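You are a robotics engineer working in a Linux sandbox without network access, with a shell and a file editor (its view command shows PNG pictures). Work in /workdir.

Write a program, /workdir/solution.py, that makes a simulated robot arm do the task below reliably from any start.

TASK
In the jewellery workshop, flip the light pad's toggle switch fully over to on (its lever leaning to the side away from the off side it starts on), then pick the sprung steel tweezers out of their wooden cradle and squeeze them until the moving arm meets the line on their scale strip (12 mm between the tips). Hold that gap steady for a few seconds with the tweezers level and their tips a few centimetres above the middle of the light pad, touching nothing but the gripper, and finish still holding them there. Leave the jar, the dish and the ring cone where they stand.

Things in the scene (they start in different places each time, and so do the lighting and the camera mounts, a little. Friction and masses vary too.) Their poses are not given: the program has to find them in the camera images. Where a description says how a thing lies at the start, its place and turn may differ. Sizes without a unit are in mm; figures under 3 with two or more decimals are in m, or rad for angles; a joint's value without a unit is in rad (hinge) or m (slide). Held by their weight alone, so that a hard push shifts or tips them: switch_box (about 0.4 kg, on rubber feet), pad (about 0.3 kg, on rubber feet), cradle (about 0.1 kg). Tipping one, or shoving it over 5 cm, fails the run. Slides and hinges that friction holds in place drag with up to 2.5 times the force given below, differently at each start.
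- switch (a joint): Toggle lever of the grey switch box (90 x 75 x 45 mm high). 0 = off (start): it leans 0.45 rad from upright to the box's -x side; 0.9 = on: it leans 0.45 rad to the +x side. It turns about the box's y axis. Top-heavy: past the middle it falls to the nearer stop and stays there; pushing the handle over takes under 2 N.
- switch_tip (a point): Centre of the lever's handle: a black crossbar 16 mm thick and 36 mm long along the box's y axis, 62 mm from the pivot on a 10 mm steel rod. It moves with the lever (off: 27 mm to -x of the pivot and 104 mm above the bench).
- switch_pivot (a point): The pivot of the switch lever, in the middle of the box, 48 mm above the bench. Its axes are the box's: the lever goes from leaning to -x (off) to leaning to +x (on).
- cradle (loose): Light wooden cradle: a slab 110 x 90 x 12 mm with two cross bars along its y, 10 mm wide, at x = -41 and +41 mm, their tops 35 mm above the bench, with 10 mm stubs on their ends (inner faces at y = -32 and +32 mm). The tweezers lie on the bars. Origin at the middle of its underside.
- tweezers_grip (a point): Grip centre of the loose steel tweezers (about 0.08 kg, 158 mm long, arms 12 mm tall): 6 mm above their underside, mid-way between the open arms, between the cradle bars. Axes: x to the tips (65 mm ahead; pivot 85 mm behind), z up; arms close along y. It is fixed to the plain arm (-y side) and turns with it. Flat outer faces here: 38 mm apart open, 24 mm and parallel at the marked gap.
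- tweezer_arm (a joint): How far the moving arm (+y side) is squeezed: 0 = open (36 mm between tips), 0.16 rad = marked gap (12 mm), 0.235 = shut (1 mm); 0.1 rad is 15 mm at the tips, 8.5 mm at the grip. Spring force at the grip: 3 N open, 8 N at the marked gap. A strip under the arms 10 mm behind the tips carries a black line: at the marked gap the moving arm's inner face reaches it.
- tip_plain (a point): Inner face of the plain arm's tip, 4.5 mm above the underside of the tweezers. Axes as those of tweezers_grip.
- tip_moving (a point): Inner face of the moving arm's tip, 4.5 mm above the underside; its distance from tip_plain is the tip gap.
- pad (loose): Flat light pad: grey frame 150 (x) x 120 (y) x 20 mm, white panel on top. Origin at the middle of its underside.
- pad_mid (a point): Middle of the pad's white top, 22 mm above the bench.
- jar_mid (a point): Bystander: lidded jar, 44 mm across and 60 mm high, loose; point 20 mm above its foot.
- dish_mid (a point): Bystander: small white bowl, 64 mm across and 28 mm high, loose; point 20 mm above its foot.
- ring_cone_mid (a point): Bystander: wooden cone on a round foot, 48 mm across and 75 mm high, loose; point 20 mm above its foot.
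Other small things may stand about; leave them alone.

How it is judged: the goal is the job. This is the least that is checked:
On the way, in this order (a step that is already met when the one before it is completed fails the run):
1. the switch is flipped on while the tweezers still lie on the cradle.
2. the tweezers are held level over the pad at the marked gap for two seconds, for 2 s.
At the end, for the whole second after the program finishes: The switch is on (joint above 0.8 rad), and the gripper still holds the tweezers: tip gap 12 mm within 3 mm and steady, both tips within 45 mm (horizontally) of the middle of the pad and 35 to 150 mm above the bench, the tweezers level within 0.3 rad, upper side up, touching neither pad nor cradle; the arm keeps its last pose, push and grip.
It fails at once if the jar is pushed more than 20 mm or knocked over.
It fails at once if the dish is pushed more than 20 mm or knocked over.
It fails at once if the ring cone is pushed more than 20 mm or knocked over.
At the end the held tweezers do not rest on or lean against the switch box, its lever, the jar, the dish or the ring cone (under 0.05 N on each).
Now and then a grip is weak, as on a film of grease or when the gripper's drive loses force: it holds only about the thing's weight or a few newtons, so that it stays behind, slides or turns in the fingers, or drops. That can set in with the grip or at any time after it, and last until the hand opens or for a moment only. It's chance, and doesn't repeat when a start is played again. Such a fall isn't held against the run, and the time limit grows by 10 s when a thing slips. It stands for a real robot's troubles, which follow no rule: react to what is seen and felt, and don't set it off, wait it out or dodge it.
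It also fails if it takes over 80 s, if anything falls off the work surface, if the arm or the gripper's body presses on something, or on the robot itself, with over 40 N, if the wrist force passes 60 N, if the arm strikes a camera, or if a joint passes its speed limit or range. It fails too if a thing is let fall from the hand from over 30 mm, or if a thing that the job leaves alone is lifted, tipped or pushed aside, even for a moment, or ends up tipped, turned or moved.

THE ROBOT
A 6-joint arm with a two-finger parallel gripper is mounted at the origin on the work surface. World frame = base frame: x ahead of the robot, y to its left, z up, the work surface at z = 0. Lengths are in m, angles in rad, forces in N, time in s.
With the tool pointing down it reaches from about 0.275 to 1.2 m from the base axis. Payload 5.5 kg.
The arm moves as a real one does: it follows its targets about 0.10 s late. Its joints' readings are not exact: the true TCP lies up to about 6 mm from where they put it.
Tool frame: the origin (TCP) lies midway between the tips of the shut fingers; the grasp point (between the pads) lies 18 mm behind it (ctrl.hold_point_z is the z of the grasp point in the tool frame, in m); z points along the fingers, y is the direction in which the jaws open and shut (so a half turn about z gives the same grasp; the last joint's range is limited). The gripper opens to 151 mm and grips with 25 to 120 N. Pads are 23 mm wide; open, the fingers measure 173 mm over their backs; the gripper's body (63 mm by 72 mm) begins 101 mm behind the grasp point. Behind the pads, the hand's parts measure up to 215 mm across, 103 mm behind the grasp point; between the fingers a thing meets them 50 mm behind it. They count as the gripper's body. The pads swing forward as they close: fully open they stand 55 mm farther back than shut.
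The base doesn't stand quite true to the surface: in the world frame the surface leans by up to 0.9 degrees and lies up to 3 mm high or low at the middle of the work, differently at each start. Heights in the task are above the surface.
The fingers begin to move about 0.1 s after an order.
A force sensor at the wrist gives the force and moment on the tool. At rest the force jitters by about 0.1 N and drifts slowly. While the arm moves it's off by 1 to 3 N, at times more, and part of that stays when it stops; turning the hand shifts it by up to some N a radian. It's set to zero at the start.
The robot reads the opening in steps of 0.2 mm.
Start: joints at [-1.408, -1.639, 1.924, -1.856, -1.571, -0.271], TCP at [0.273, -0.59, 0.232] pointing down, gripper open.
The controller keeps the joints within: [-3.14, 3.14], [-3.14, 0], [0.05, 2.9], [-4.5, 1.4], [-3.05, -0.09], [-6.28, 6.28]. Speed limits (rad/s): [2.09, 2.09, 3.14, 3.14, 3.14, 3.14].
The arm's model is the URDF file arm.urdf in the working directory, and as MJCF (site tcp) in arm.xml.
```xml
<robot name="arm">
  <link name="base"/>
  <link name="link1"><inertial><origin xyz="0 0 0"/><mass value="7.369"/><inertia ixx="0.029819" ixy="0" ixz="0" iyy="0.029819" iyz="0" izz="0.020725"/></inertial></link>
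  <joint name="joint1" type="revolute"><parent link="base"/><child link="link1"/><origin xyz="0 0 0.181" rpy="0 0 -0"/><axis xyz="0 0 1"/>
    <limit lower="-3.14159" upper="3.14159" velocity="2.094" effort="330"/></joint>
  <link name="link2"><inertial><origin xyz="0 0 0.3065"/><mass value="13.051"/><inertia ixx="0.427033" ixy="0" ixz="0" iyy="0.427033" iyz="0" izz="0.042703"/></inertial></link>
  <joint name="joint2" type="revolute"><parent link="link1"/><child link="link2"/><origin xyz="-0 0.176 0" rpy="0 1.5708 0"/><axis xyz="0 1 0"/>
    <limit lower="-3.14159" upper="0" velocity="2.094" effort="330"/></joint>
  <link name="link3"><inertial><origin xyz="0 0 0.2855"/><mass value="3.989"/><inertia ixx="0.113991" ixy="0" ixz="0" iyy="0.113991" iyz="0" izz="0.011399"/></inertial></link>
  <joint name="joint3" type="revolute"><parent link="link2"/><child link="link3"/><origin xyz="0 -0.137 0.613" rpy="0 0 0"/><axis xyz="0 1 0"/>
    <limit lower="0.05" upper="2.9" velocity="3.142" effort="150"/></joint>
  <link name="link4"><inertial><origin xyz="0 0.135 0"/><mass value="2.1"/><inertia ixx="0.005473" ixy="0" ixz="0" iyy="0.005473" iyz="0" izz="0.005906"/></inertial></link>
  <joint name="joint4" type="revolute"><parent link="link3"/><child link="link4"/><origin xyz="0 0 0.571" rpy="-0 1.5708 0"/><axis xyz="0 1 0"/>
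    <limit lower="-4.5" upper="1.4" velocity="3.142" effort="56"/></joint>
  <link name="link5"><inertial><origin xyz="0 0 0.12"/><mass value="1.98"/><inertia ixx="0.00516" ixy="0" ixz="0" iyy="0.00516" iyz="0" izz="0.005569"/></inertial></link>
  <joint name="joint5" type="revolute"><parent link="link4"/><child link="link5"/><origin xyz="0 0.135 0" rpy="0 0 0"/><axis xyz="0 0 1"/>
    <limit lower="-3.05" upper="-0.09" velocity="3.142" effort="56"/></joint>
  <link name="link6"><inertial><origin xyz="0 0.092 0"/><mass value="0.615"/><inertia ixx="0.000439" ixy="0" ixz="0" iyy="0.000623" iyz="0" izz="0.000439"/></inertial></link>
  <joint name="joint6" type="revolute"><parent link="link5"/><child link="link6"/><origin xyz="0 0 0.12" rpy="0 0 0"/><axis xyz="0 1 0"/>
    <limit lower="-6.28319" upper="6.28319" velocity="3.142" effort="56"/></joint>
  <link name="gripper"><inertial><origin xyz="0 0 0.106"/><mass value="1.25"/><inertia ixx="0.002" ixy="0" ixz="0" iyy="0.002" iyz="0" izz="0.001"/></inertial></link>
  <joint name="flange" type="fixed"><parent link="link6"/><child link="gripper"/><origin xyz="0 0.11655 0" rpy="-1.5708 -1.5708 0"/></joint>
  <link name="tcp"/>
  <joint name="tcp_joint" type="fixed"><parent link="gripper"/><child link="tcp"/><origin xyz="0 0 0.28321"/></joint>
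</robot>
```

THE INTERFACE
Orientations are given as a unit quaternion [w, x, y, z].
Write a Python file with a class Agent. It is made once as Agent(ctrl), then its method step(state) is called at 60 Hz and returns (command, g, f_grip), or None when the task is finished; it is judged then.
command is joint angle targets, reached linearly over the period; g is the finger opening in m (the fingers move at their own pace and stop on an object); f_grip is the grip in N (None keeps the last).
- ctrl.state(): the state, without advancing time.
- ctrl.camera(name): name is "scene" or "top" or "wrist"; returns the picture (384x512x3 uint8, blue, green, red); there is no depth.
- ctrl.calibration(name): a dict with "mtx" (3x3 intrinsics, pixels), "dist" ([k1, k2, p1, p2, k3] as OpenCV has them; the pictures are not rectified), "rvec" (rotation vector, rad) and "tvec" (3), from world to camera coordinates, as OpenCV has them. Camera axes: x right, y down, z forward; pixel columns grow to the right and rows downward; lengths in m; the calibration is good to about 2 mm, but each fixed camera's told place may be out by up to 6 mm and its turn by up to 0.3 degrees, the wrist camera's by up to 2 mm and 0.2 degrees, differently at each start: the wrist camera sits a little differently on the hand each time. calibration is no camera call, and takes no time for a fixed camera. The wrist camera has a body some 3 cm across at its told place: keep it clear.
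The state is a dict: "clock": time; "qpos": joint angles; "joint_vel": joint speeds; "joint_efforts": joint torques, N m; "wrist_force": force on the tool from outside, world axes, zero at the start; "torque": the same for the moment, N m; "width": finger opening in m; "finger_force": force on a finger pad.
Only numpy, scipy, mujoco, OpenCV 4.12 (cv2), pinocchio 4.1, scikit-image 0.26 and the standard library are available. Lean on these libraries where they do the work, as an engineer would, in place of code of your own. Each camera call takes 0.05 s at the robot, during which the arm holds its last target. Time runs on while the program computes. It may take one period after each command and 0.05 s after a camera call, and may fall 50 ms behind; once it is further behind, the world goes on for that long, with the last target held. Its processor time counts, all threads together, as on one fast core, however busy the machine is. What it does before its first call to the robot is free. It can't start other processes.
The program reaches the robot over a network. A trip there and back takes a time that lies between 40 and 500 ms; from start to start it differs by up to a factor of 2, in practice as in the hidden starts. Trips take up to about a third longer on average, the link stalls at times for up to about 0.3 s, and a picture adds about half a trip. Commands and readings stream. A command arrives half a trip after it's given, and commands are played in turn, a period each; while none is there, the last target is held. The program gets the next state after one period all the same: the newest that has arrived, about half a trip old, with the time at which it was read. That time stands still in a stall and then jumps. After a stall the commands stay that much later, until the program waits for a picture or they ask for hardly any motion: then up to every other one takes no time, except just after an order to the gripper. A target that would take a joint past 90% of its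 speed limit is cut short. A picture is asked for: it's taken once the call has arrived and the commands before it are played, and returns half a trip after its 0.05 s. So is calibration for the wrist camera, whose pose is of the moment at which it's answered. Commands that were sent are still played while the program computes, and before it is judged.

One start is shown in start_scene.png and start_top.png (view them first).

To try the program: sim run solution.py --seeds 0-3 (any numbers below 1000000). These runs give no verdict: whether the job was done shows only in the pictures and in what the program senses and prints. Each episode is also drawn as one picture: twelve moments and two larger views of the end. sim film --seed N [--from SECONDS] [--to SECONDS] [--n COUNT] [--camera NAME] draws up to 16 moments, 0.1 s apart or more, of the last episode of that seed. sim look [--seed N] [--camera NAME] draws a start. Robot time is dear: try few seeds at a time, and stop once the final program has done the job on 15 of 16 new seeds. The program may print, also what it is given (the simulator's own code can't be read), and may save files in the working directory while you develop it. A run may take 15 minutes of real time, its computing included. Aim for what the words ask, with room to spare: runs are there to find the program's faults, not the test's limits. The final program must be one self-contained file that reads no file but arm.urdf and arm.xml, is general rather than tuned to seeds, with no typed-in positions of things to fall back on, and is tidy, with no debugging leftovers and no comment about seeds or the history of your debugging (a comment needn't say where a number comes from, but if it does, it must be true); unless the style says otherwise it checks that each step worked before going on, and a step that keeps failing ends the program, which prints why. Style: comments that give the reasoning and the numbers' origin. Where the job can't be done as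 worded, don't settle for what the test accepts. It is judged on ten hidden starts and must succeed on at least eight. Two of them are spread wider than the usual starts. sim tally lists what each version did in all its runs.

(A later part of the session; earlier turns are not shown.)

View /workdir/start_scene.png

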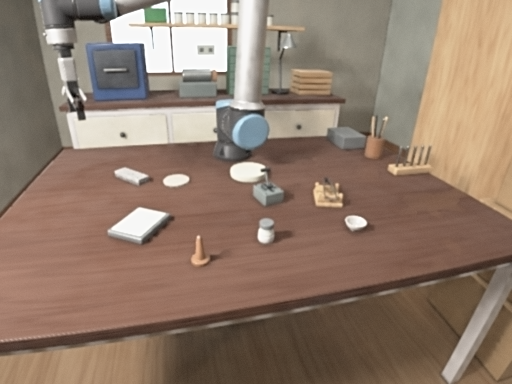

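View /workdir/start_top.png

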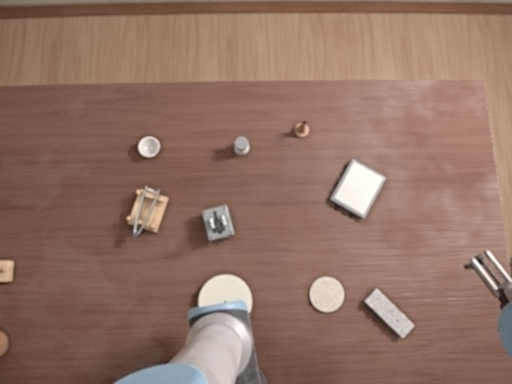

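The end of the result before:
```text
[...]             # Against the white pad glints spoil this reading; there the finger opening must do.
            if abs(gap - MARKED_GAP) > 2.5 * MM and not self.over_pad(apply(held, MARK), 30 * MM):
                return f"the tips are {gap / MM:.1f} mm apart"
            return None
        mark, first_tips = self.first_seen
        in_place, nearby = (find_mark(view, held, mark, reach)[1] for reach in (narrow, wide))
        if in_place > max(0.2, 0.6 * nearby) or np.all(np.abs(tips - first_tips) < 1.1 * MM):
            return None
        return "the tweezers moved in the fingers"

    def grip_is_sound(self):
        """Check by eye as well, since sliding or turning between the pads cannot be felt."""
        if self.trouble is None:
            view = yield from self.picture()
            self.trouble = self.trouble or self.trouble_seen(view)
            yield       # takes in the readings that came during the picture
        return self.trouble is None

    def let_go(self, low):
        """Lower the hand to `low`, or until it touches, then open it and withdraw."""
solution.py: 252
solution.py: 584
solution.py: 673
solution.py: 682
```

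```bash
cd /workdir; cat > dev/t10.py <<'E'
import sys,pickle,glob,time; sys.path.insert(0,'.')
from solution import *
np.set_printoptions(precision=2,suppress=True,linewidth=200)
d=pickle.load(open(glob.glob('dev/p0*')[0],'rb'));cal=d['top'][1]
S=[(cv2.imread(f'pics/look_{i}.png'),cal,camera_pose(cal)) for i in list(range(1,9))+list(range(10,50))]+[pickle.load(open(f,'rb'))[0][0] for f in glob.glob('dev/r_*')]
SK=[[(0,0,110,90,c)] for c in ((72,9,24),(66,10,22),(62,10,23))]
r=[]
for a in S:
    v=View(*a);row=[]
    for sk,z in((PAD_SKETCH,.022),(BOX_SKETCH,.045)):
        s,T=match_sketch(v,sk,pose((.61,0,z)),.27,.55,.004,12)
        v.hide(apply(T,box_corners(*[(-q/2,q/2) for q in sk[0][2:4]],(0,))))
    lab=v.lab.copy()
    for sk in SK:
        v.lab=lab.copy();s,T=match_sketch(v,sk,pose((.61,0,.025)),.27,.55,.004,12);c=v.plan(T,.05,.04,.004)[0].mean((0,1))
        v.hide(apply(T,box_corners((-60,60),(-50,50),(0,))));s2,T2=match_sketch(v,sk,pose((.61,0,.025)),.27,.55,.004,12);row+=[s,s2]
    if s-s2<.25: print(np.array(row),T2[:2,3],c,v.background)
    r.append(row)
r=np.array(r);print(r.min(0),r.max(0),(r[:,::2]-r[:,1::2]).min(0))
E
python dev/t10.py
```

```text
[0.61 0.38 0.58 0.4  0.51 0.36] [0.5  0.31] [77.16  7.43 14.54] [56.41 10.19 12.89]
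[0.67 0.36 0.65 0.4  0.6  0.37] [0.49 0.27] [68.67  6.28 14.63] [46.95  8.72 11.44]
[0.61 0.33 0.62 0.38 0.58 0.36] [ 0.65 -0.03] [66.76  7.1  14.34] [51.39  9.12 12.11]
[0.64 0.4  0.62 0.44 0.56 0.41] [0.49 0.19] [66.29  5.12 14.17] [47.56  8.52 12.62]
[0.62 0.35 0.6  0.39 0.55 0.36] [0.61 0.36] [73.52  7.11 15.76] [51.8   9.88 12.97]
[0.61 0.36 0.58 0.38 0.52 0.33] [0.56 0.38] [71.76  6.5  14.1 ] [49.69 10.05 11.91]
[0.67 0.42 0.66 0.46 0.62 0.44] [0.45 0.38] [72.08  8.77 17.46] [51.77 11.02 15.09]
[0.62 0.39 0.6  0.42 0.56 0.38] [0.47 0.31] [79.56  7.04 16.97] [54.51  9.31 12.17]
[0.6  0.38 0.6  0.42 0.56 0.39] [0.49 0.26] [78.14  5.91 15.64] [51.77 10.69 14.34]
[0.64 0.4  0.66 0.45 0.62 0.44] [ 0.59 -0.06] [61.75  5.16 15.73] [51.01 10.81 14.95]
[0.57 0.32 0.58 0.36 0.54 0.32] [0.6  0.18] [67.66  5.6  12.53] [50.65  9.14 10.58]
[0.59 0.31 0.59 0.35 0.53 0.3 ] [0.44 0.21] [61.51  7.02 13.81] [48.92  8.31 11.39]
[0.64 0.34 0.63 0.38 0.59 0.36] [0.49 0.3 ] [68.39  5.26 12.32] [53.02  8.72  9.95]
[0.59 0.3  0.58 0.33 0.53 0.3 ] [0.6  0.19] [70.88  4.32 13.22] [50.87  8.86 10.3 ]
[0.67 0.39 0.66 0.43 0.61 0.38] [0.55 0.34] [71.69  6.51 14.68] [54.21  8.45 11.3 ]
[0.6  0.26 0.59 0.31 0.55 0.33] [ 0.7  -0.06] [66.84  5.82 14.61] [42.54  9.52 13.5 ]
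[0.66 0.52 0.63 0.56 0.57 0.54] [ 0.54 -0.13] [71.18  4.92 15.14] [51.36  9.89 15.25]
[0.69 0.42 0.68 0.46 0.64 0.42] [0.4  0.33] [70.27  6.45 14.32] [52.07  9.22  9.8 ]
[0.61 0.38 0.61 0.43 0.55 0.4 ] [0.61 0.2 ] [66.56  4.86 13.62] [52.69 10.17 13.75]
[0.6  0.32 0.59 0.35 0.53 0.32] [0.54 0.22] [64.87  5.99 14.06] [48.27 11.12 12.98]
[0.55 0.38 0.53 0.42 0.47 0.37] [0.47 0.38] [61.79  5.93 12.77] [48.38 11.03 12.58]
[0.65 0.35 0.63 0.38 0.58 0.33] [0.42 0.37] [66.63  6.23 15.09] [51.74  9.78 11.8 ]
[0.64 0.4  0.61 0.43 0.57 0.38] [0.43 0.33] [80.69  6.96 17.09] [54.51  9.31 12.19]
[0.66 0.37 0.64 0.4  0.59 0.37] [0.52 0.28] [68.51  6.29 14.64] [46.95  8.72 11.41]
[0.6  0.39 0.58 0.41 0.52 0.35] [0.53 0.38] [71.98  6.43 14.08] [49.62 10.05 11.91]
[0.65 0.35 0.63 0.38 0.57 0.35] [0.56 0.39] [73.66  7.12 15.85] [51.9   9.96 12.97]
[0.65 0.4  0.64 0.44 0.57 0.41] [0.5 0.2] [66.4   5.1  14.18] [47.57  8.52 12.62]
[0.67 0.42 0.66 0.46 0.62 0.44] [0.46 0.4 ] [72.22  8.76 17.47] [51.74 11.04 15.09]
[0.61 0.36 0.61 0.39 0.57 0.36] [0.65 0.21] [67.06  7.1  14.43] [51.33  9.11 12.11]
[0.62 0.37 0.62 0.4  0.57 0.37] [0.55 0.07] [78.48  5.83 15.69] [51.76 10.62 14.34]
[0.55 0.18 0.53 0.2  0.47 0.19] [0.79 0.52 0.78 0.56 0.75 0.54] [0.14 0.06 0.03]
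```

```bash
cd /workdir; PYTHONPATH=dev python - <<'E'
from ed import Ed
with Ed() as e:
    e("self.background = np.median(self.lab[::4, ::4][:48].reshape(-1, 3), axis=0)","self.background = np.median(self.lab[120:220:4, ::4], axis=(0, 1))    # mostly bench")
E
sed -i 's/SK=.*/SK=[[(0,0,110,90,c)] for c in ((72,9,24),(66,9,18),(65,9,15))]/; s/(-q\/2,q\/2)/(-q\/2-8,q\/2+8)/; s/s-s2<.25/s-s2<.3/' dev/t10.py; python dev/t10.py
```

```text
[0.61 0.22 0.62 0.32 0.61 0.37] [0.49 0.3 ] [77.53  7.41 14.43] [50.66 10.09 11.92]
[0.67 0.23 0.67 0.32 0.64 0.37] [0.48 0.27] [69.16  6.31 14.57] [43.48  8.98  9.42]
[0.69 0.27 0.69 0.3  0.65 0.35] [0.47 0.35] [76.27  6.61 16.38] [49.98  9.97 11.22]
[0.61 0.24 0.64 0.3  0.62 0.33] [0.76 0.1 ] [66.76  7.1  14.34] [48.33  9.61 10.47]
[0.62 0.23 0.67 0.33 0.65 0.37] [0.53 0.24] [61.44  6.56 12.75] [46.33  7.53  8.94]
[0.62 0.2  0.64 0.29 0.63 0.34] [0.61 0.36] [73.79  7.11 15.71] [49.15 11.7  12.25]
[0.61 0.35 0.62 0.48 0.61 0.55] [0.55 0.39] [72.1   6.46 13.94] [43.93 10.56 11.48]
[0.67 0.26 0.69 0.34 0.66 0.37] [0.5  0.34] [72.08  8.77 17.46] [48.82 12.34 13.2 ]
[0.62 0.44 0.6  0.56 0.6  0.56] [ 0.48 -0.33] [52.48  9.23 11.58] [52.48  9.23 11.58]
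[0.6  0.29 0.66 0.36 0.66 0.37] [0.49 0.26] [78.14  5.91 15.64] [46.72 11.77 12.81]
[0.57 0.22 0.62 0.31 0.61 0.34] [0.6  0.19] [67.96  5.58 12.38] [46.51  8.55  9.3 ]
[0.61 0.33 0.66 0.43 0.64 0.47] [0.61 0.36] [62.8   4.   14.66] [45.44  8.84 10.2 ]
[0.65 0.26 0.67 0.38 0.64 0.45] [0.61 0.24] [67.01  5.8  12.81] [44.31  7.52  7.86]
[0.64 0.18 0.66 0.28 0.64 0.35] [ 0.79 -0.23] [68.39  5.26 12.32] [48.08  8.66  8.48]
[0.64 0.29 0.67 0.36 0.66 0.41] [0.57 0.2 ] [68.63  4.81 14.06] [47.89  8.98  9.84]
[0.67 0.3  0.7  0.42 0.67 0.49] [0.48 0.36] [68.46  6.1  15.  ] [43.48 11.06 10.77]
[0.63 0.24 0.63 0.27 0.57 0.34] [ 0.79 -0.21] [76.21  5.75 14.22] [49.52  8.27  8.81]
[0.63 0.32 0.67 0.42 0.65 0.48] [0.55 0.27] [62.46  4.9  12.65] [45.45  8.86  9.3 ]
[0.59 0.24 0.62 0.32 0.61 0.35] [ 0.61 -0.03] [71.39  4.31 13.07] [47.42  8.66  9.92]
[0.67 0.29 0.67 0.39 0.64 0.43] [0.55 0.35] [71.69  6.51 14.68] [47.81  8.38  9.98]
[0.66 0.22 0.64 0.28 0.61 0.35] [0.74 0.26] [71.18  4.92 15.14] [44.1   9.94 11.3 ]
[0.66 0.31 0.71 0.46 0.69 0.54] [0.49 0.36] [66.67  4.97 14.54] [48.02  8.73 10.27]
[0.69 0.31 0.7  0.43 0.66 0.5 ] [0.39 0.32] [70.26  6.39 14.27] [45.44  8.98  8.41]
[0.62 0.32 0.68 0.45 0.68 0.52] [0.51 0.3 ] [62.59  4.37 14.49] [44.4   9.92 12.02]
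[0.69 0.36 0.75 0.48 0.72 0.53] [0.69 0.26] [65.12  5.66 15.84] [50.37  9.55 10.97]
[0.55 0.22 0.61 0.31 0.63 0.37] [0.48 0.38] [62.17  5.82 12.49] [43.98 11.42 11.23]
[0.67 0.23 0.69 0.32 0.66 0.39] [0.63 0.27] [65.02  6.65 15.23] [48.97  8.67 10.11]
[0.73 0.27 0.76 0.39 0.69 0.46] [0.46 0.28] [60.2   6.66 15.51] [45.75  9.03  8.61]
[0.61 0.19 0.65 0.29 0.64 0.37] [ 0.81 -0.06] [65.18  5.62 13.73] [44.89  8.88 10.48]
[0.63 0.21 0.65 0.29 0.62 0.36] [0.83 0.1 ] [63.21  4.71 15.16] [47.79 10.02 10.78]
[0.77 0.31 0.76 0.42 0.71 0.48] [0.6  0.25] [65.43  5.43 16.85] [45.69  8.09 10.14]
[0.65 0.21 0.65 0.3  0.59 0.36] [0.69 0.02] [68.08  6.29 16.2 ] [47.29  8.2   9.59]
[0.64 0.45 0.61 0.56 0.59 0.57] [ 0.5  -0.32] [52.4   9.22 11.58] [52.4   9.22 11.58]
[0.66 0.24 0.65 0.32 0.62 0.36] [0.51 0.29] [69.21  6.35 14.67] [43.48  8.98  9.45]
[0.6  0.35 0.61 0.47 0.6  0.54] [0.52 0.38] [72.07  6.39 13.89] [43.85 10.56 11.45]
[0.69 0.23 0.68 0.32 0.64 0.36] [0.43 0.38] [76.34  6.68 16.38] [49.98  9.97 11.22]
[0.62 0.22 0.66 0.31 0.64 0.36] [0.52 0.24] [61.3   6.54 12.7 ] [46.25  7.55  8.94]
[0.67 0.26 0.69 0.34 0.66 0.38] [0.46 0.41] [72.22  8.76 17.47] [48.79 12.35 13.17]
[0.61 0.27 0.64 0.36 0.62 0.38] [0.64 0.22] [67.74  7.14 14.25] [48.03  9.59 10.47]
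[0.62 0.29 0.68 0.37 0.68 0.38] [0.45 0.28] [78.48  5.83 15.69] [46.73 11.75 12.8 ]
[0.55 0.14 0.6  0.23 0.57 0.3 ] [0.79 0.45 0.76 0.56 0.72 0.57] [0.18 0.04 0.02]
```

```bash
cd /workdir; PYTHONPATH=dev python - <<'E'
from ed import Ed
with Ed() as e:
    e("CRADLE_SKETCH = [(0, 0, 110, 90, WOOD), (0, 16, 110, 8, STEEL), (0, -16, 110, 8, STEEL)]","CRADLE_SKETCH = [(0, 0, 110, 90, WOOD)]")
    e.between("BENCH, WOOD, STEEL","PAD_SKETCH","BENCH, WHITE, GREY, DARK, WOOD = (45, 13, 11), (88, 1, 2), (60, 0, 0), (30, 0, 0), (72, 9, 24)\n")
    e("half_x, half_y, step, turns):","half_x, half_y, step, turns, taken=()):")
    e("""    for a faint look-alike such as a patch of glare.
""","""    for a faint look-alike such as a patch of glare. Places within 85 mm of a pose in `taken` are
    left out: the two smallest things cannot stand closer than about that.
""")
    e("""    x, y = np.mgrid[-radius:radius + 1, -radius:radius + 1] * step / MM
""","""    places, free = apply(frame, grid[inner])[..., :2], np.ones(variance.shape, bool)
    for other in taken:
        free &= np.linalg.norm(places - other[:2, 3], axis=-1) > 85 * MM
    x, y = np.mgrid[-radius:radius + 1, -radius:radius + 1] * step / MM
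""")
    e("score = 2 * covariance /","score = free * 2 * covariance /")
    e.between("    @staticmethod\n    def find_from_top","    def measure","")
    e("def find_rectangle(",'''def find_from_top(view, name, sketch, z, taken=()):
    """Rough pose of a thing anywhere within the arm's easy reach, beyond the clutter at its base."""
    score, found = match_sketch(view, sketch, pose((0.61, 0, z)), 0.27, 0.55, 4 * MM, 12, taken)
    if score < 0.4:         # the real things score 0.55 or more
        raise Failure(f"the {name} is not in the top camera's picture")
    return found


def find_rectangle(''')
    e.between("        pad = self.find_from_top(","        yield from self.flip_switch",'''        pad = find_from_top(overview, "light pad", PAD_SKETCH, PAD_TOP)
        box = find_from_top(overview, "switch box", BOX_SKETCH, BOX_TOP, [pad])
        cradle = find_from_top(overview, "cradle", CRADLE_SKETCH, 25 * MM, [pad, box])
        self.clutter = find_clutter(overview, pad)

        self.pad = yield from self.measure_pad(pad)
''')
    e.between("    def measure(self","    # ---- the switch",'''    def measure_pad(self, rough):
        """Pose of the pad's top, tried again from a little aside if need be."""
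        x, y, _ = point = rough[:3, 3]
        for aside in (0, 30 * MM, -30 * MM):
            view = yield from self.look(point, np.arctan2(y, x), 0.17, 45 * MM, aside)
            found = find_rectangle(view, rough, PAD_SKETCH, PANEL_SIZE)
            if found is not None:
                return found
        raise Failure("the wrist camera cannot make out the light pad")

''')
    e("TRIES = 3                   # of a look or a push\nGRIP_TRIES = 5","PUSH_TRIES, GRIP_TRIES = 3, 5")
    e("for attempt in range(TRIES):","for attempt in range(PUSH_TRIES):")
    e('''"""Picture with the TCP at height z and `ahead` short of the point, the camera `aside` of it."""''','''"""Picture with the TCP at height z, `ahead` short of a point, the camera `aside` of it."""''')
    e("""            score, rough = spot_tweezers(view, centre, radius, np.radians(range(0, 360, 4)), 1.5 * MM)
""","""            score, rough = spot_tweezers(view, centre, radius, all_round, 1.5 * MM)
""")
    e("""        for shift in ((0, 0)""","""        all_round = np.radians(range(0, 360, 4))
        for shift in ((0, 0)""")
    e("""                score, tweezers = spot_tweezers(view, np.r_[point[:2], self.pad[2, 3] + ARM_HALF_HEIGHT],
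                                                20 * MM, yaw + np.radians(range(-6, 7)), MM)
""","""                lying = np.r_[point[:2], self.pad[2, 3] + ARM_HALF_HEIGHT]
                yaws = yaw + np.radians(range(-6, 7))
                score, tweezers = spot_tweezers(view, lying, 20 * MM, yaws, MM)
""")
    e("""                if self.state["clock"] > until:
""","""                if self.state["clock"] > until:
                    print(f"Holding the tweezers over the pad: fingers {self.state['width'] / MM:.1f}"
                          f" mm apart, spring {self.state['finger_force']:.1f} N")
""")
    e("Rough pose of a thing anywhere within the arm's easy reach, beyond the clutter at its base.","Rough pose of a thing anywhere in the arm's easy reach, beyond the clutter at its base.")
E
cat > dev/t10.py <<'E'
import sys,pickle,glob,time; sys.path.insert(0,'.')
from solution import *
np.set_printoptions(precision=2,suppress=True,linewidth=200)
d=pickle.load(open(glob.glob('dev/p0*')[0],'rb'));cal=d['top'][1]
S=[(cv2.imread(f'pics/look_{i}.png'),cal,camera_pose(cal)) for i in list(range(1,9))+list(range(10,50))]+[pickle.load(open(f,'rb'))[0][0] for f in glob.glob('dev/r_*')]
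r=[]
for a in S:
    v=View(*a);row=[];tk=[]
    for sk,z in((PAD_SKETCH,.022),(BOX_SKETCH,.045),(CRADLE_SKETCH,.025)):
        s,T=match_sketch(v,sk,pose((.61,0,z)),.27,.55,.004,12,tk);tk.append(T)
        row+=[s,match_sketch(v,sk,pose((.61,0,z)),.27,.55,.004,12,tk)[0]]
    r.append(row)
r=np.array(r);print(r.min(0),r.max(0),(r[:,::2]-r[:,1::2]).min(0))
E
python dev/t10.py; awk 'length>100{print FILENAME": "FNR": "$0}' solution.py; sed -n '/def let_go/,$p' solution.py; python -m pyflakes solution.py 2>&1 | head
```

```text
[0.84 0.33 0.64 0.36 0.55 0.13] [0.93 0.51 0.83 0.52 0.79 0.32] [0.36 0.18 0.31]
solution.py: 254:     return -gaussian_filter1d(lab[..., 0] - 2 * lab[..., 1], 3, axis=1, order=1) / (PROFILE_STEP / MM)
solution.py: 862:                     print(f"Holding the tweezers over the pad: fingers {self.state['width'] / MM:.1f}"
    def let_go(self, low):
        """Lower the hand to `low`, or until it touches, then open it and withdraw."""
        if self.feels_tweezers():
            gap = min(13 * MM, np.linalg.norm(self.hand()[:3, 3] - low[:3, 3]))
            if gap > MM:
                yield from self.move(low @ pose((0, 0, -gap)), speed=0.15)
                yield from self.feel_forward(gap)
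        self.held = None
        yield from self.set_opening(APPROACH_WIDTH)
        yield from self.move(self.hand() @ pose((0, 0, -40 * MM)), speed=0.15)

    def lay_on_pad(self, yaw):
        """Put badly held tweezers down on the pad, with their centre of mass on its middle."""
        middle, x = pose(self.pad[:3, 3], yaw), -MASS_X - self.held[0, 3]
        lowest = max(0.0, self.held[2, 3] + ARM_HALF_HEIGHT)    # fingertips, or their underside
        if self.feels_tweezers():
            # A drooping tail needs room. Coming down forwards then drags it back to level.
            yield from self.rise_to(self.pad[2, 3] + 70 * MM)
            yield from self.move(middle @ hand_down((x - 25 * MM, 0, 70 * MM)), speed=0.3)
        yield from self.let_go(middle @ hand_down((x, 0, lowest + 5 * MM)))

    def holding_yaw(self):
        """The heading nearest the present one that keeps the hand and the tweezers' tail clear."""
        middle = self.pad[:3, 3]
        outwards = np.arctan2(middle[1], middle[0])

        def cost(yaw):
            back = -np.array([np.cos(yaw), np.sin(yaw), 0])
            ends = middle + 60 * MM * back, middle + 160 * MM * back
            room = np.min(distance_to_segment(self.clutter, *ends), initial=1.0)
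            room = min(room, distance_to_segment(self.box[:3, 3], *ends) - 55 * MM)
            turn = abs(np.angle(np.exp(1j * (yaw - yaw_of(self.hand())))))
            return turn + 8 * max(0.0, 1 - room / (55 * MM))

        return min(outwards + np.linspace(-2.4, 2.4, 49), key=cost)

    def pick_and_hold(self, tweezers, on_cradle):
        """One try at the rest of the job. If the grip fails, it ends with the hand empty."""
        yield from self.grip(tweezers, on_cradle)
        gripped, yaw = self.hand(), self.holding_yaw()
        tips = pose(self.pad[:3, 3] + (0, 0, HOVER), yaw)
        hold = tips @ pose((-TIP_X, 0, 0)) @ np.linalg.inv(self.held)
        # 100 mm clears the tallest bystander (75 mm); only the lever calls for more.
        passes_switch = distance_to_segment(self.box[:3, 3], gripped[:3, 3], hold[:3, 3]) < 0.18
        z = SAFE_Z if passes_switch else 0.10

        # Checking on the way up catches a weak grip while they can still go straight back down.
        for lifted in (gripped @ pose((0, 0, -20 * MM)), at_height(gripped, z)):
            if (yield from self.grip_is_sound()):
                yield from self.move(lifted, speed=0.2, acceleration=0.7)
        if not (yield from self.grip_is_sound()):
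            yield from self.let_go(gripped)
            return False

        yield from self.move(at_height(hold, z), speed=0.4, acceleration=1.0)
        if (yield from self.grip_is_sound()):
            yield from self.move(hold, speed=0.15)
            yield from self.settle()
            until = self.state["clock"] + HOLD_TIME
            while (yield from self.grip_is_sound()):
                if self.state["clock"] > until:
                    print(f"Holding the tweezers over the pad: fingers {self.state['width'] / MM:.1f}"
                          f" mm apart, spring {self.state['finger_force']:.1f} N")
                    return True
                yield from self.wait_until(lambda: self.trouble is not None, 0.5)
        yield from self.lay_on_pad(yaw)
        return False
```

```bash
cd /workdir; PYTHONPATH=dev python - <<'E'
from ed import Ed
with Ed() as e:
    e("""    return -gaussian_filter1d(lab[..., 0] - 2 * lab[..., 1], 3, axis=1, order=1) / (PROFILE_STEP / MM)""","""    paleness = lab[..., 0] - 2 * lab[..., 1]
    return -gaussian_filter1d(paleness, 3, axis=1, order=1) * MM / PROFILE_STEP""")
    e("""                    print(f"Holding the tweezers over the pad: fingers {self.state['width'] / MM:.1f}"
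                          f" mm apart, spring {self.state['finger_force']:.1f} N")
""","")
    e("""on_cradle)):
                return
""","""on_cradle)):
                print(f"Holding the tweezers over the pad: {self.state['width'] / MM:.1f} mm "
                      f"between the fingers, {self.state['finger_force']:.1f} N from the spring")
                return
""")
E
sim run solution.py --seeds 100-107
```

```text
seed 100: ran (30.89 s, 0.83 s of it while the program computed)
  peaks (forces smoothed over 0.04 s; joint_speed as a share of its limit): {'wrist_N': 6.89, 'joint_speed': 0.52}
  printed:
    Holding the tweezers over the pad: 23.7 mm between the fingers, 8.5 N from the spring
seed 101: ran (32.41 s, 0.82 s of it while the program computed)
  peaks (forces smoothed over 0.04 s; joint_speed as a share of its limit): {'wrist_N': 3.65, 'joint_speed': 0.59}
  printed:
    Holding the tweezers over the pad: 23.7 mm between the fingers, 8.6 N from the spring
seed 102: ran (35.38 s, 0.82 s of it while the program computed)
  peaks (forces smoothed over 0.04 s; joint_speed as a share of its limit): {'wrist_N': 6.39, 'joint_speed': 0.59}
  printed:
    Holding the tweezers over the pad: 23.7 mm between the fingers, 8.4 N from the spring
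seed 103: ran (30.37 s, 0.8 s of it while the program computed)
  peaks (forces smoothed over 0.04 s; joint_speed as a share of its limit): {'wrist_N': 2.88, 'joint_speed': 0.58}
  printed:
    Holding the tweezers over the pad: 23.7 mm between the fingers, 8.6 N from the spring
seed 104: ran (30.72 s, 0.79 s of it while the program computed)
  peaks (forces smoothed over 0.04 s; joint_speed as a share of its limit): {'wrist_N': 2.58, 'joint_speed': 0.59}
  printed:
    Holding the tweezers over the pad: 23.7 mm between the fingers, 8.5 N from the spring
seed 105: ran (32.06 s, 0.84 s of it while the program computed)
  peaks (forces smoothed over 0.04 s; joint_speed as a share of its limit): {'wrist_N': 5.1, 'joint_speed': 0.42}
  printed:
    Holding the tweezers over the pad: 23.7 mm between the fingers, 8.5 N from the spring
seed 106: ran (32.21 s, 0.82 s of it while the program computed)
  peaks (forces smoothed over 0.04 s; joint_speed as a share of its limit): {'wrist_N': 4.05, 'joint_speed': 0.57}
  printed:
    Holding the tweezers over the pad: 23.7 mm between the fingers, 8.4 N from the spring
seed 107: ran (34.22 s, 0.82 s of it while the program computed)
  peaks (forces smoothed over 0.04 s; joint_speed as a share of its limit): {'wrist_N': 5.56, 'joint_speed': 0.55}
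  printed:
    Holding the tweezers over the pad: 23.7 mm between the fingers, 8.4 N from the spring
seed 100 drawn, picture: /workdir/pics/film_34_100.png
seed 101 drawn, picture: /workdir/pics/film_34_101.png
seed 102 drawn, picture: /workdir/pics/film_34_102.png
seed 103 drawn, picture: /workdir/pics/film_34_103.png
seed 104 drawn, picture: /workdir/pics/film_34_104.png
seed 105 drawn, picture: /workdir/pics/film_34_105.png
seed 106 drawn, picture: /workdir/pics/film_34_106.png
seed 107 drawn, picture: /workdir/pics/film_34_107.png
8 run
```

```bash
cd /workdir; sim run solution.py --seeds 108-115 | grep -v drawn; python -c "
import cv2,numpy as np,glob
for n,r in (('m.png',range(100,108)),('m2.png',range(108,116))):
    im=[cv2.resize(cv2.imread(glob.glob(f'pics/film_*_{s}.png')[0])[675:],None,fx=.8,fy=.8,interpolation=cv2.INTER_AREA) for s in r]
    cv2.imwrite(n,np.vstack([np.hstack(im[i:i+2]) for i in range(0,8,2)]))"
```

View /workdir/m.png

View /workdir/m2.png

```text
seed 108: ran (30.63 s, 0.86 s of it while the program computed)
  peaks (forces smoothed over 0.04 s; joint_speed as a share of its limit): {'wrist_N': 4.68, 'joint_speed': 0.54}
  printed:
    Holding the tweezers over the pad: 23.7 mm between the fingers, 8.6 N from the spring
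seed 109: ran (32.8 s, 0.83 s of it while the program computed)
  peaks (forces smoothed over 0.04 s; joint_speed as a share of its limit): {'wrist_N': 6.22, 'joint_speed': 0.58}
  printed:
    Holding the tweezers over the pad: 23.7 mm between the fingers, 8.4 N from the spring
seed 110: ran (32.95 s, 0.83 s of it while the program computed)
  peaks (forces smoothed over 0.04 s; joint_speed as a share of its limit): {'wrist_N': 2.85, 'joint_speed': 0.59}
  printed:
    Holding the tweezers over the pad: 23.7 mm between the fingers, 8.5 N from the spring
seed 111: ran (28.86 s, 0.81 s of it while the program computed)
  peaks (forces smoothed over 0.04 s; joint_speed as a share of its limit): {'wrist_N': 5.21, 'joint_speed': 0.59}
  printed:
    Holding the tweezers over the pad: 23.7 mm between the fingers, 8.5 N from the spring
seed 112: ran (28.78 s, 0.79 s of it while the program computed)
  peaks (forces smoothed over 0.04 s; joint_speed as a share of its limit): {'wrist_N': 3.32, 'joint_speed': 0.59}
  printed:
    Holding the tweezers over the pad: 23.7 mm between the fingers, 8.4 N from the spring
seed 113: ran (34.06 s, 0.85 s of it while the program computed)
  peaks (forces smoothed over 0.04 s; joint_speed as a share of its limit): {'wrist_N': 6.55, 'joint_speed': 0.57}
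  printed:
    Holding the tweezers over the pad: 23.7 mm between the fingers, 8.3 N from the spring
seed 114: ran (31.5 s, 0.84 s of it while the program computed)
  peaks (forces smoothed over 0.04 s; joint_speed as a share of its limit): {'wrist_N': 3.19, 'joint_speed': 0.57}
  printed:
    Holding the tweezers over the pad: 23.7 mm between the fingers, 8.5 N from the spring
seed 115: ran (34.91 s, 0.84 s of it while the program computed)
  peaks (forces smoothed over 0.04 s; joint_speed as a share of its limit): {'wrist_N': 3.27, 'joint_speed': 0.59}
  printed:
    Holding the tweezers over the pad: 23.7 mm between the fingers, 8.4 N from the spring
8 run
```

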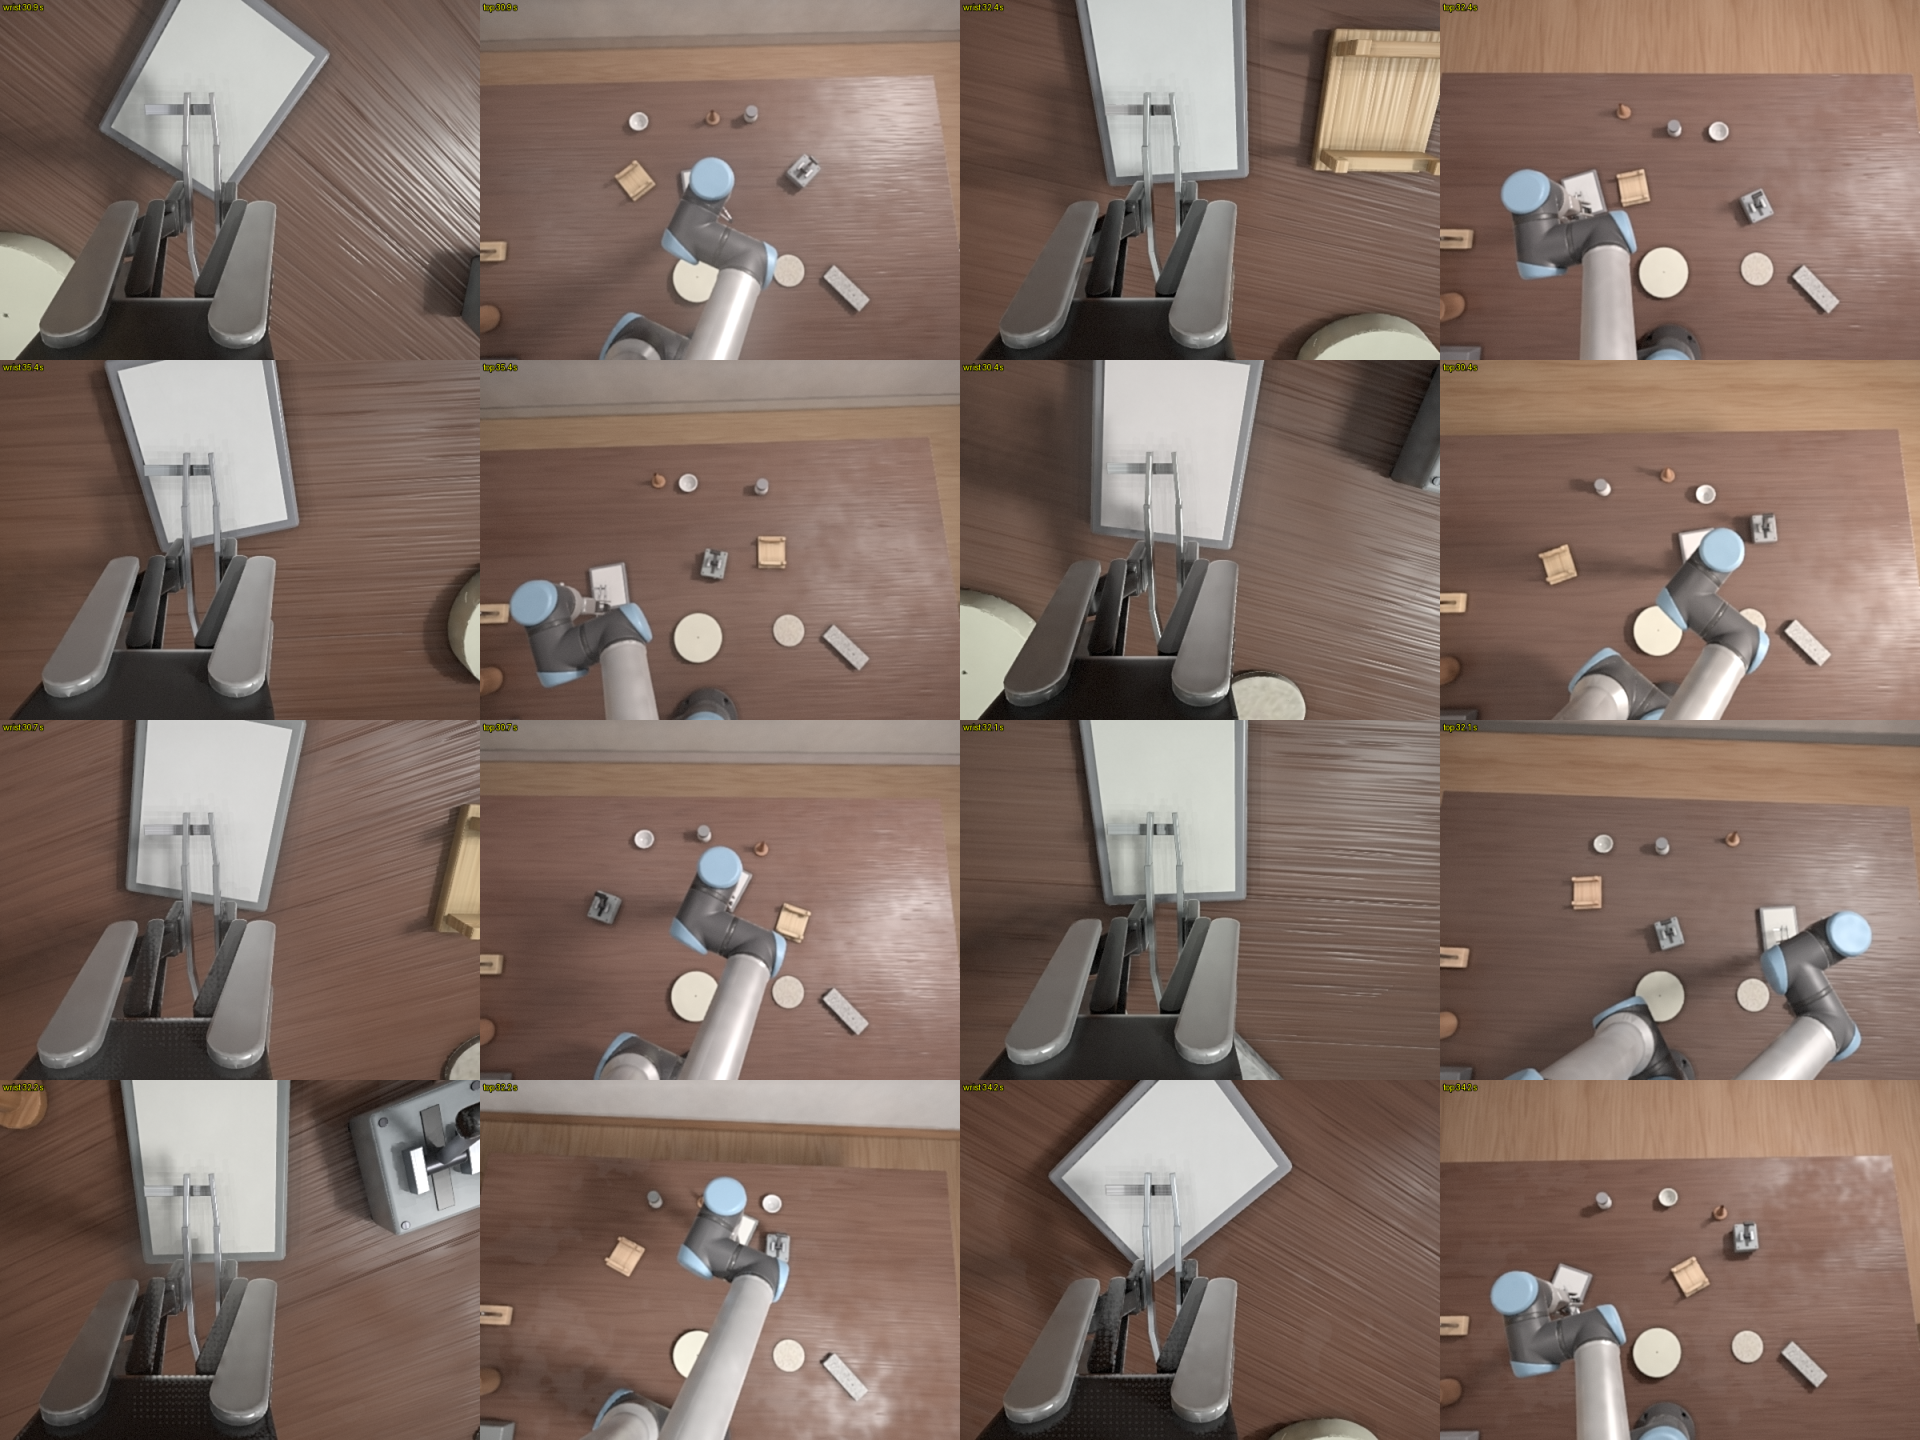

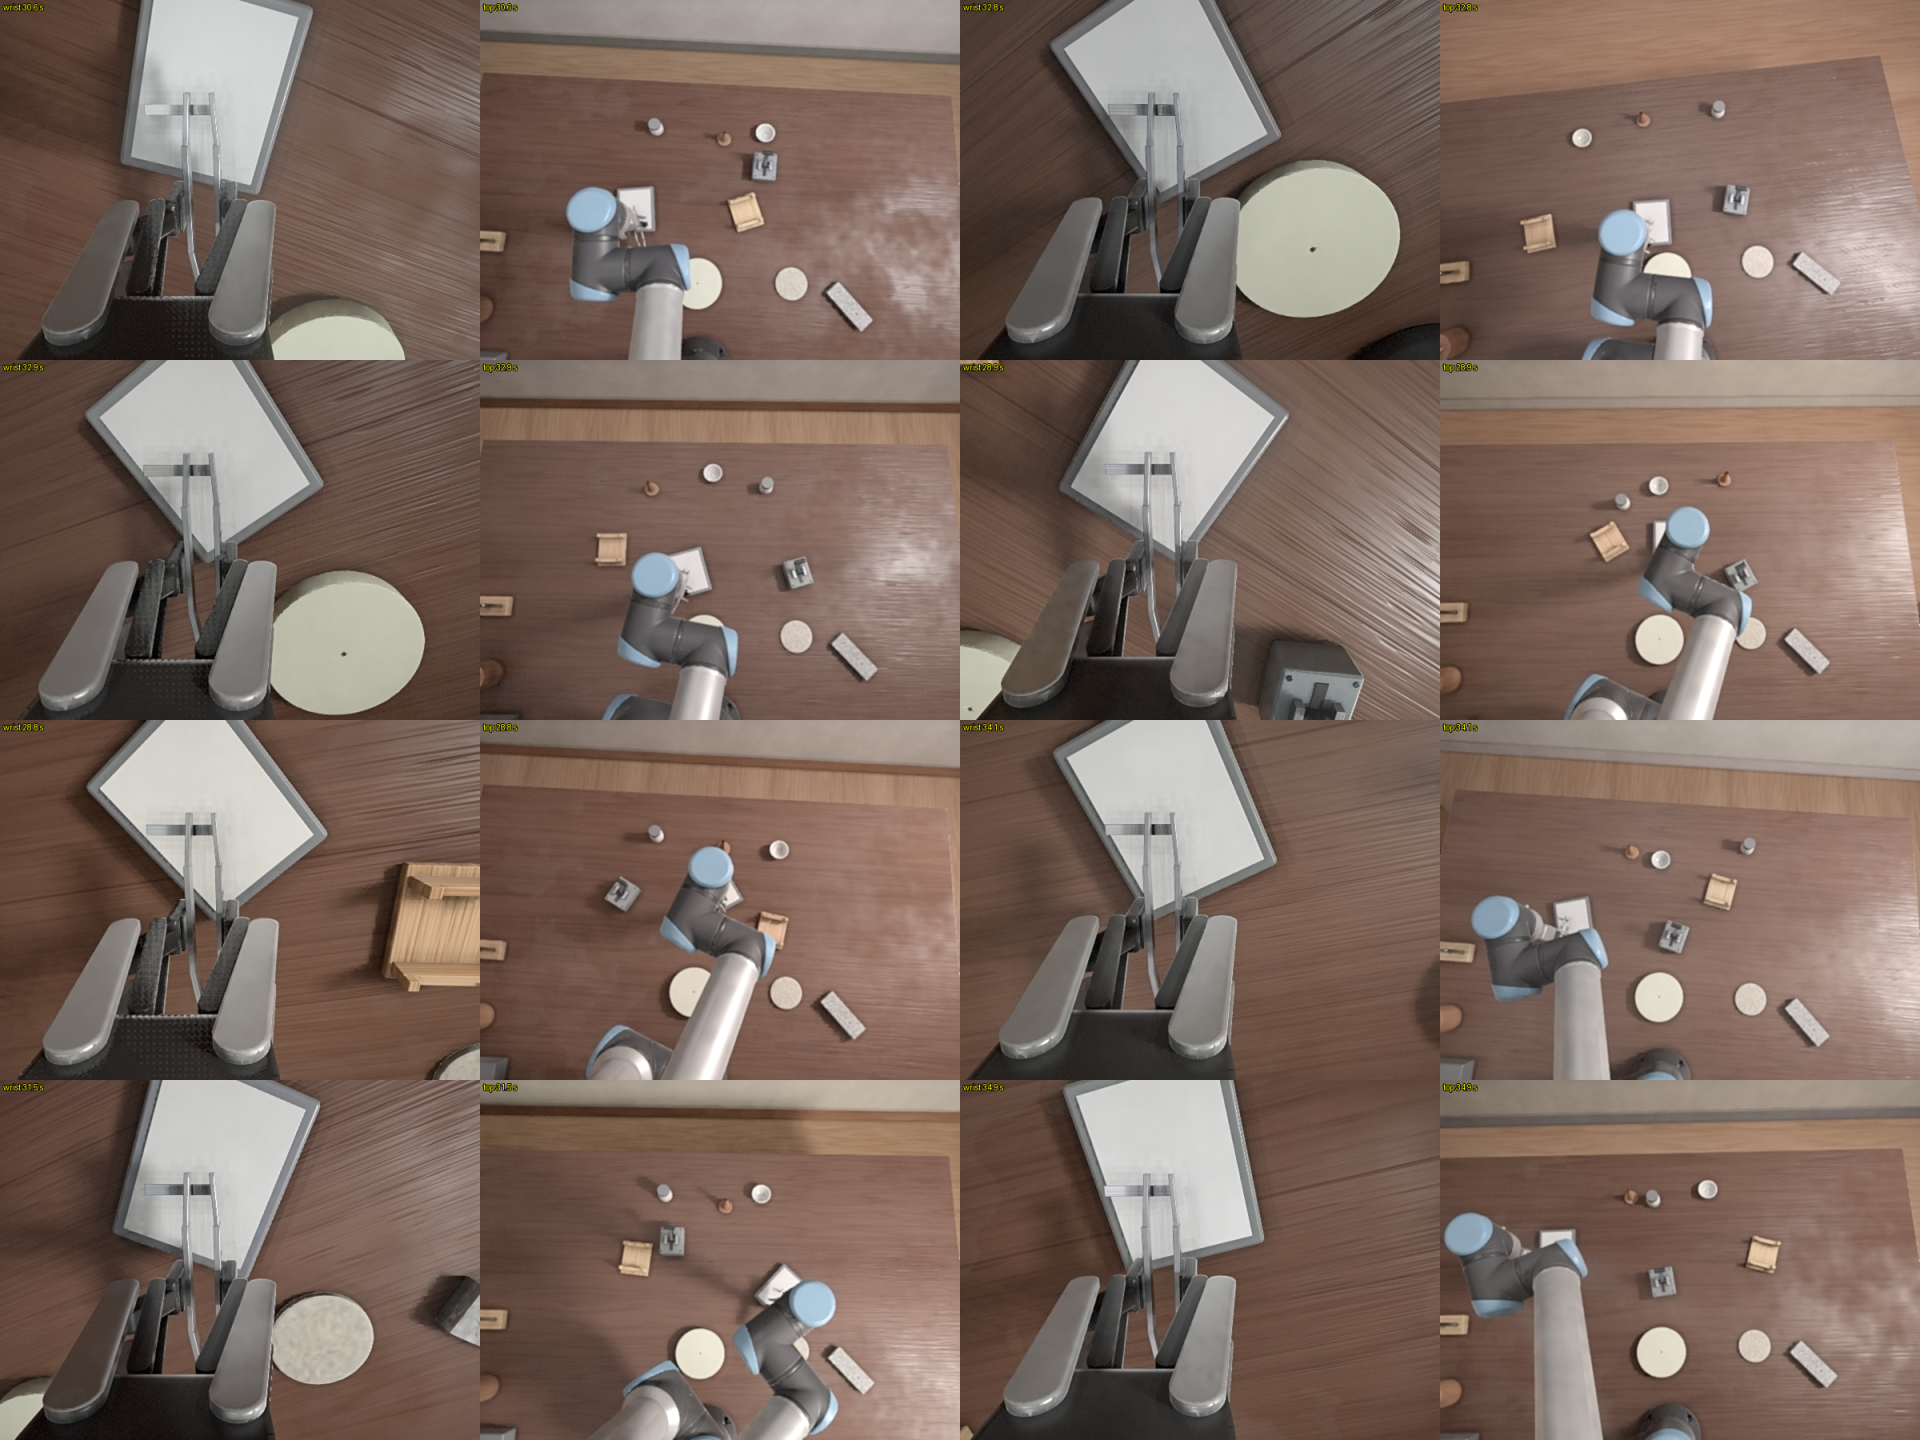

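```bash
cd /workdir; sim tally; mv probe*.py inj_*.py devrun.py m.png m2.png dev/; rm -rf __pycache__; grep -n -i "seed\|pickle\|debug\|print(" solution.py; ls
```

```text
versions 1-8: 10 runs
version 9, inj_hold_drop.py: 1 runs, on seeds 6; peak wrist force 3 N, highest fall 0 mm, largest shift of a thing to be left alone 0 mm
version 10, inj_carry_drop.py: 1 runs, on seeds 7; peak wrist force 47 N, highest fall 65 mm, largest shift of a thing to be left alone 0 mm
version 11, inj_hold_pitch.py: 1 runs, on seeds 7; peak wrist force 61 N, highest fall 6 mm, largest shift of a thing to be left alone 0 mm
version 12, inj_hold_drop.py: 1 runs, on seeds 6; peak wrist force 15 N, highest fall 26 mm, largest shift of a thing to be left alone 0 mm
version 13, inj_carry_drop.py: 1 runs, on seeds 8; peak wrist force 29 N, highest fall 52 mm, largest shift of a thing to be left alone 0 mm
version 14, inj_hold_pitch.py: 1 runs, on seeds 7; peak wrist force 5 N, highest fall 8 mm, largest shift of a thing to be left alone 0 mm
version 15, inj_hold_fake.py: 1 runs, on seeds 4; peak wrist force 18 N, highest fall 6 mm, largest shift of a thing to be left alone 0 mm
version 16, inj_hold_drop.py: 1 runs, on seeds 9; peak wrist force 10 N, highest fall 26 mm, largest shift of a thing to be left alone 0 mm
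version 17, inj_hold_pitch.py: 1 runs, on seeds 7; peak wrist force 17 N, highest fall 8 mm, largest shift of a thing to be left alone 0 mm
version 18, inj_hold_drop.py: 1 runs, on seeds 9; peak wrist force 11 N, highest fall 26 mm, largest shift of a thing to be left alone 0 mm
version 19, devrun.py: 6 runs, on seeds 10-15; peak wrist force 6 N, highest fall 0 mm, largest shift of a thing to be left alone 0 mm
version 20, solution.py as it stands: 16 runs, on seeds 100-115; peak wrist force 7 N, highest fall 0 mm, largest shift of a thing to be left alone 0 mm
488:            print(f"Giving up at {state['clock']:.1f} s: {why}")
510:                print(f"Holding the tweezers over the pad: {self.state['width'] / MM:.1f} mm "
513:            print(f"Gripping again at {self.state['clock']:.1f} s: {self.trouble}")
arm.urdf
arm.xml
dev
pics
solution.py
start_scene.png
start_top.png
```

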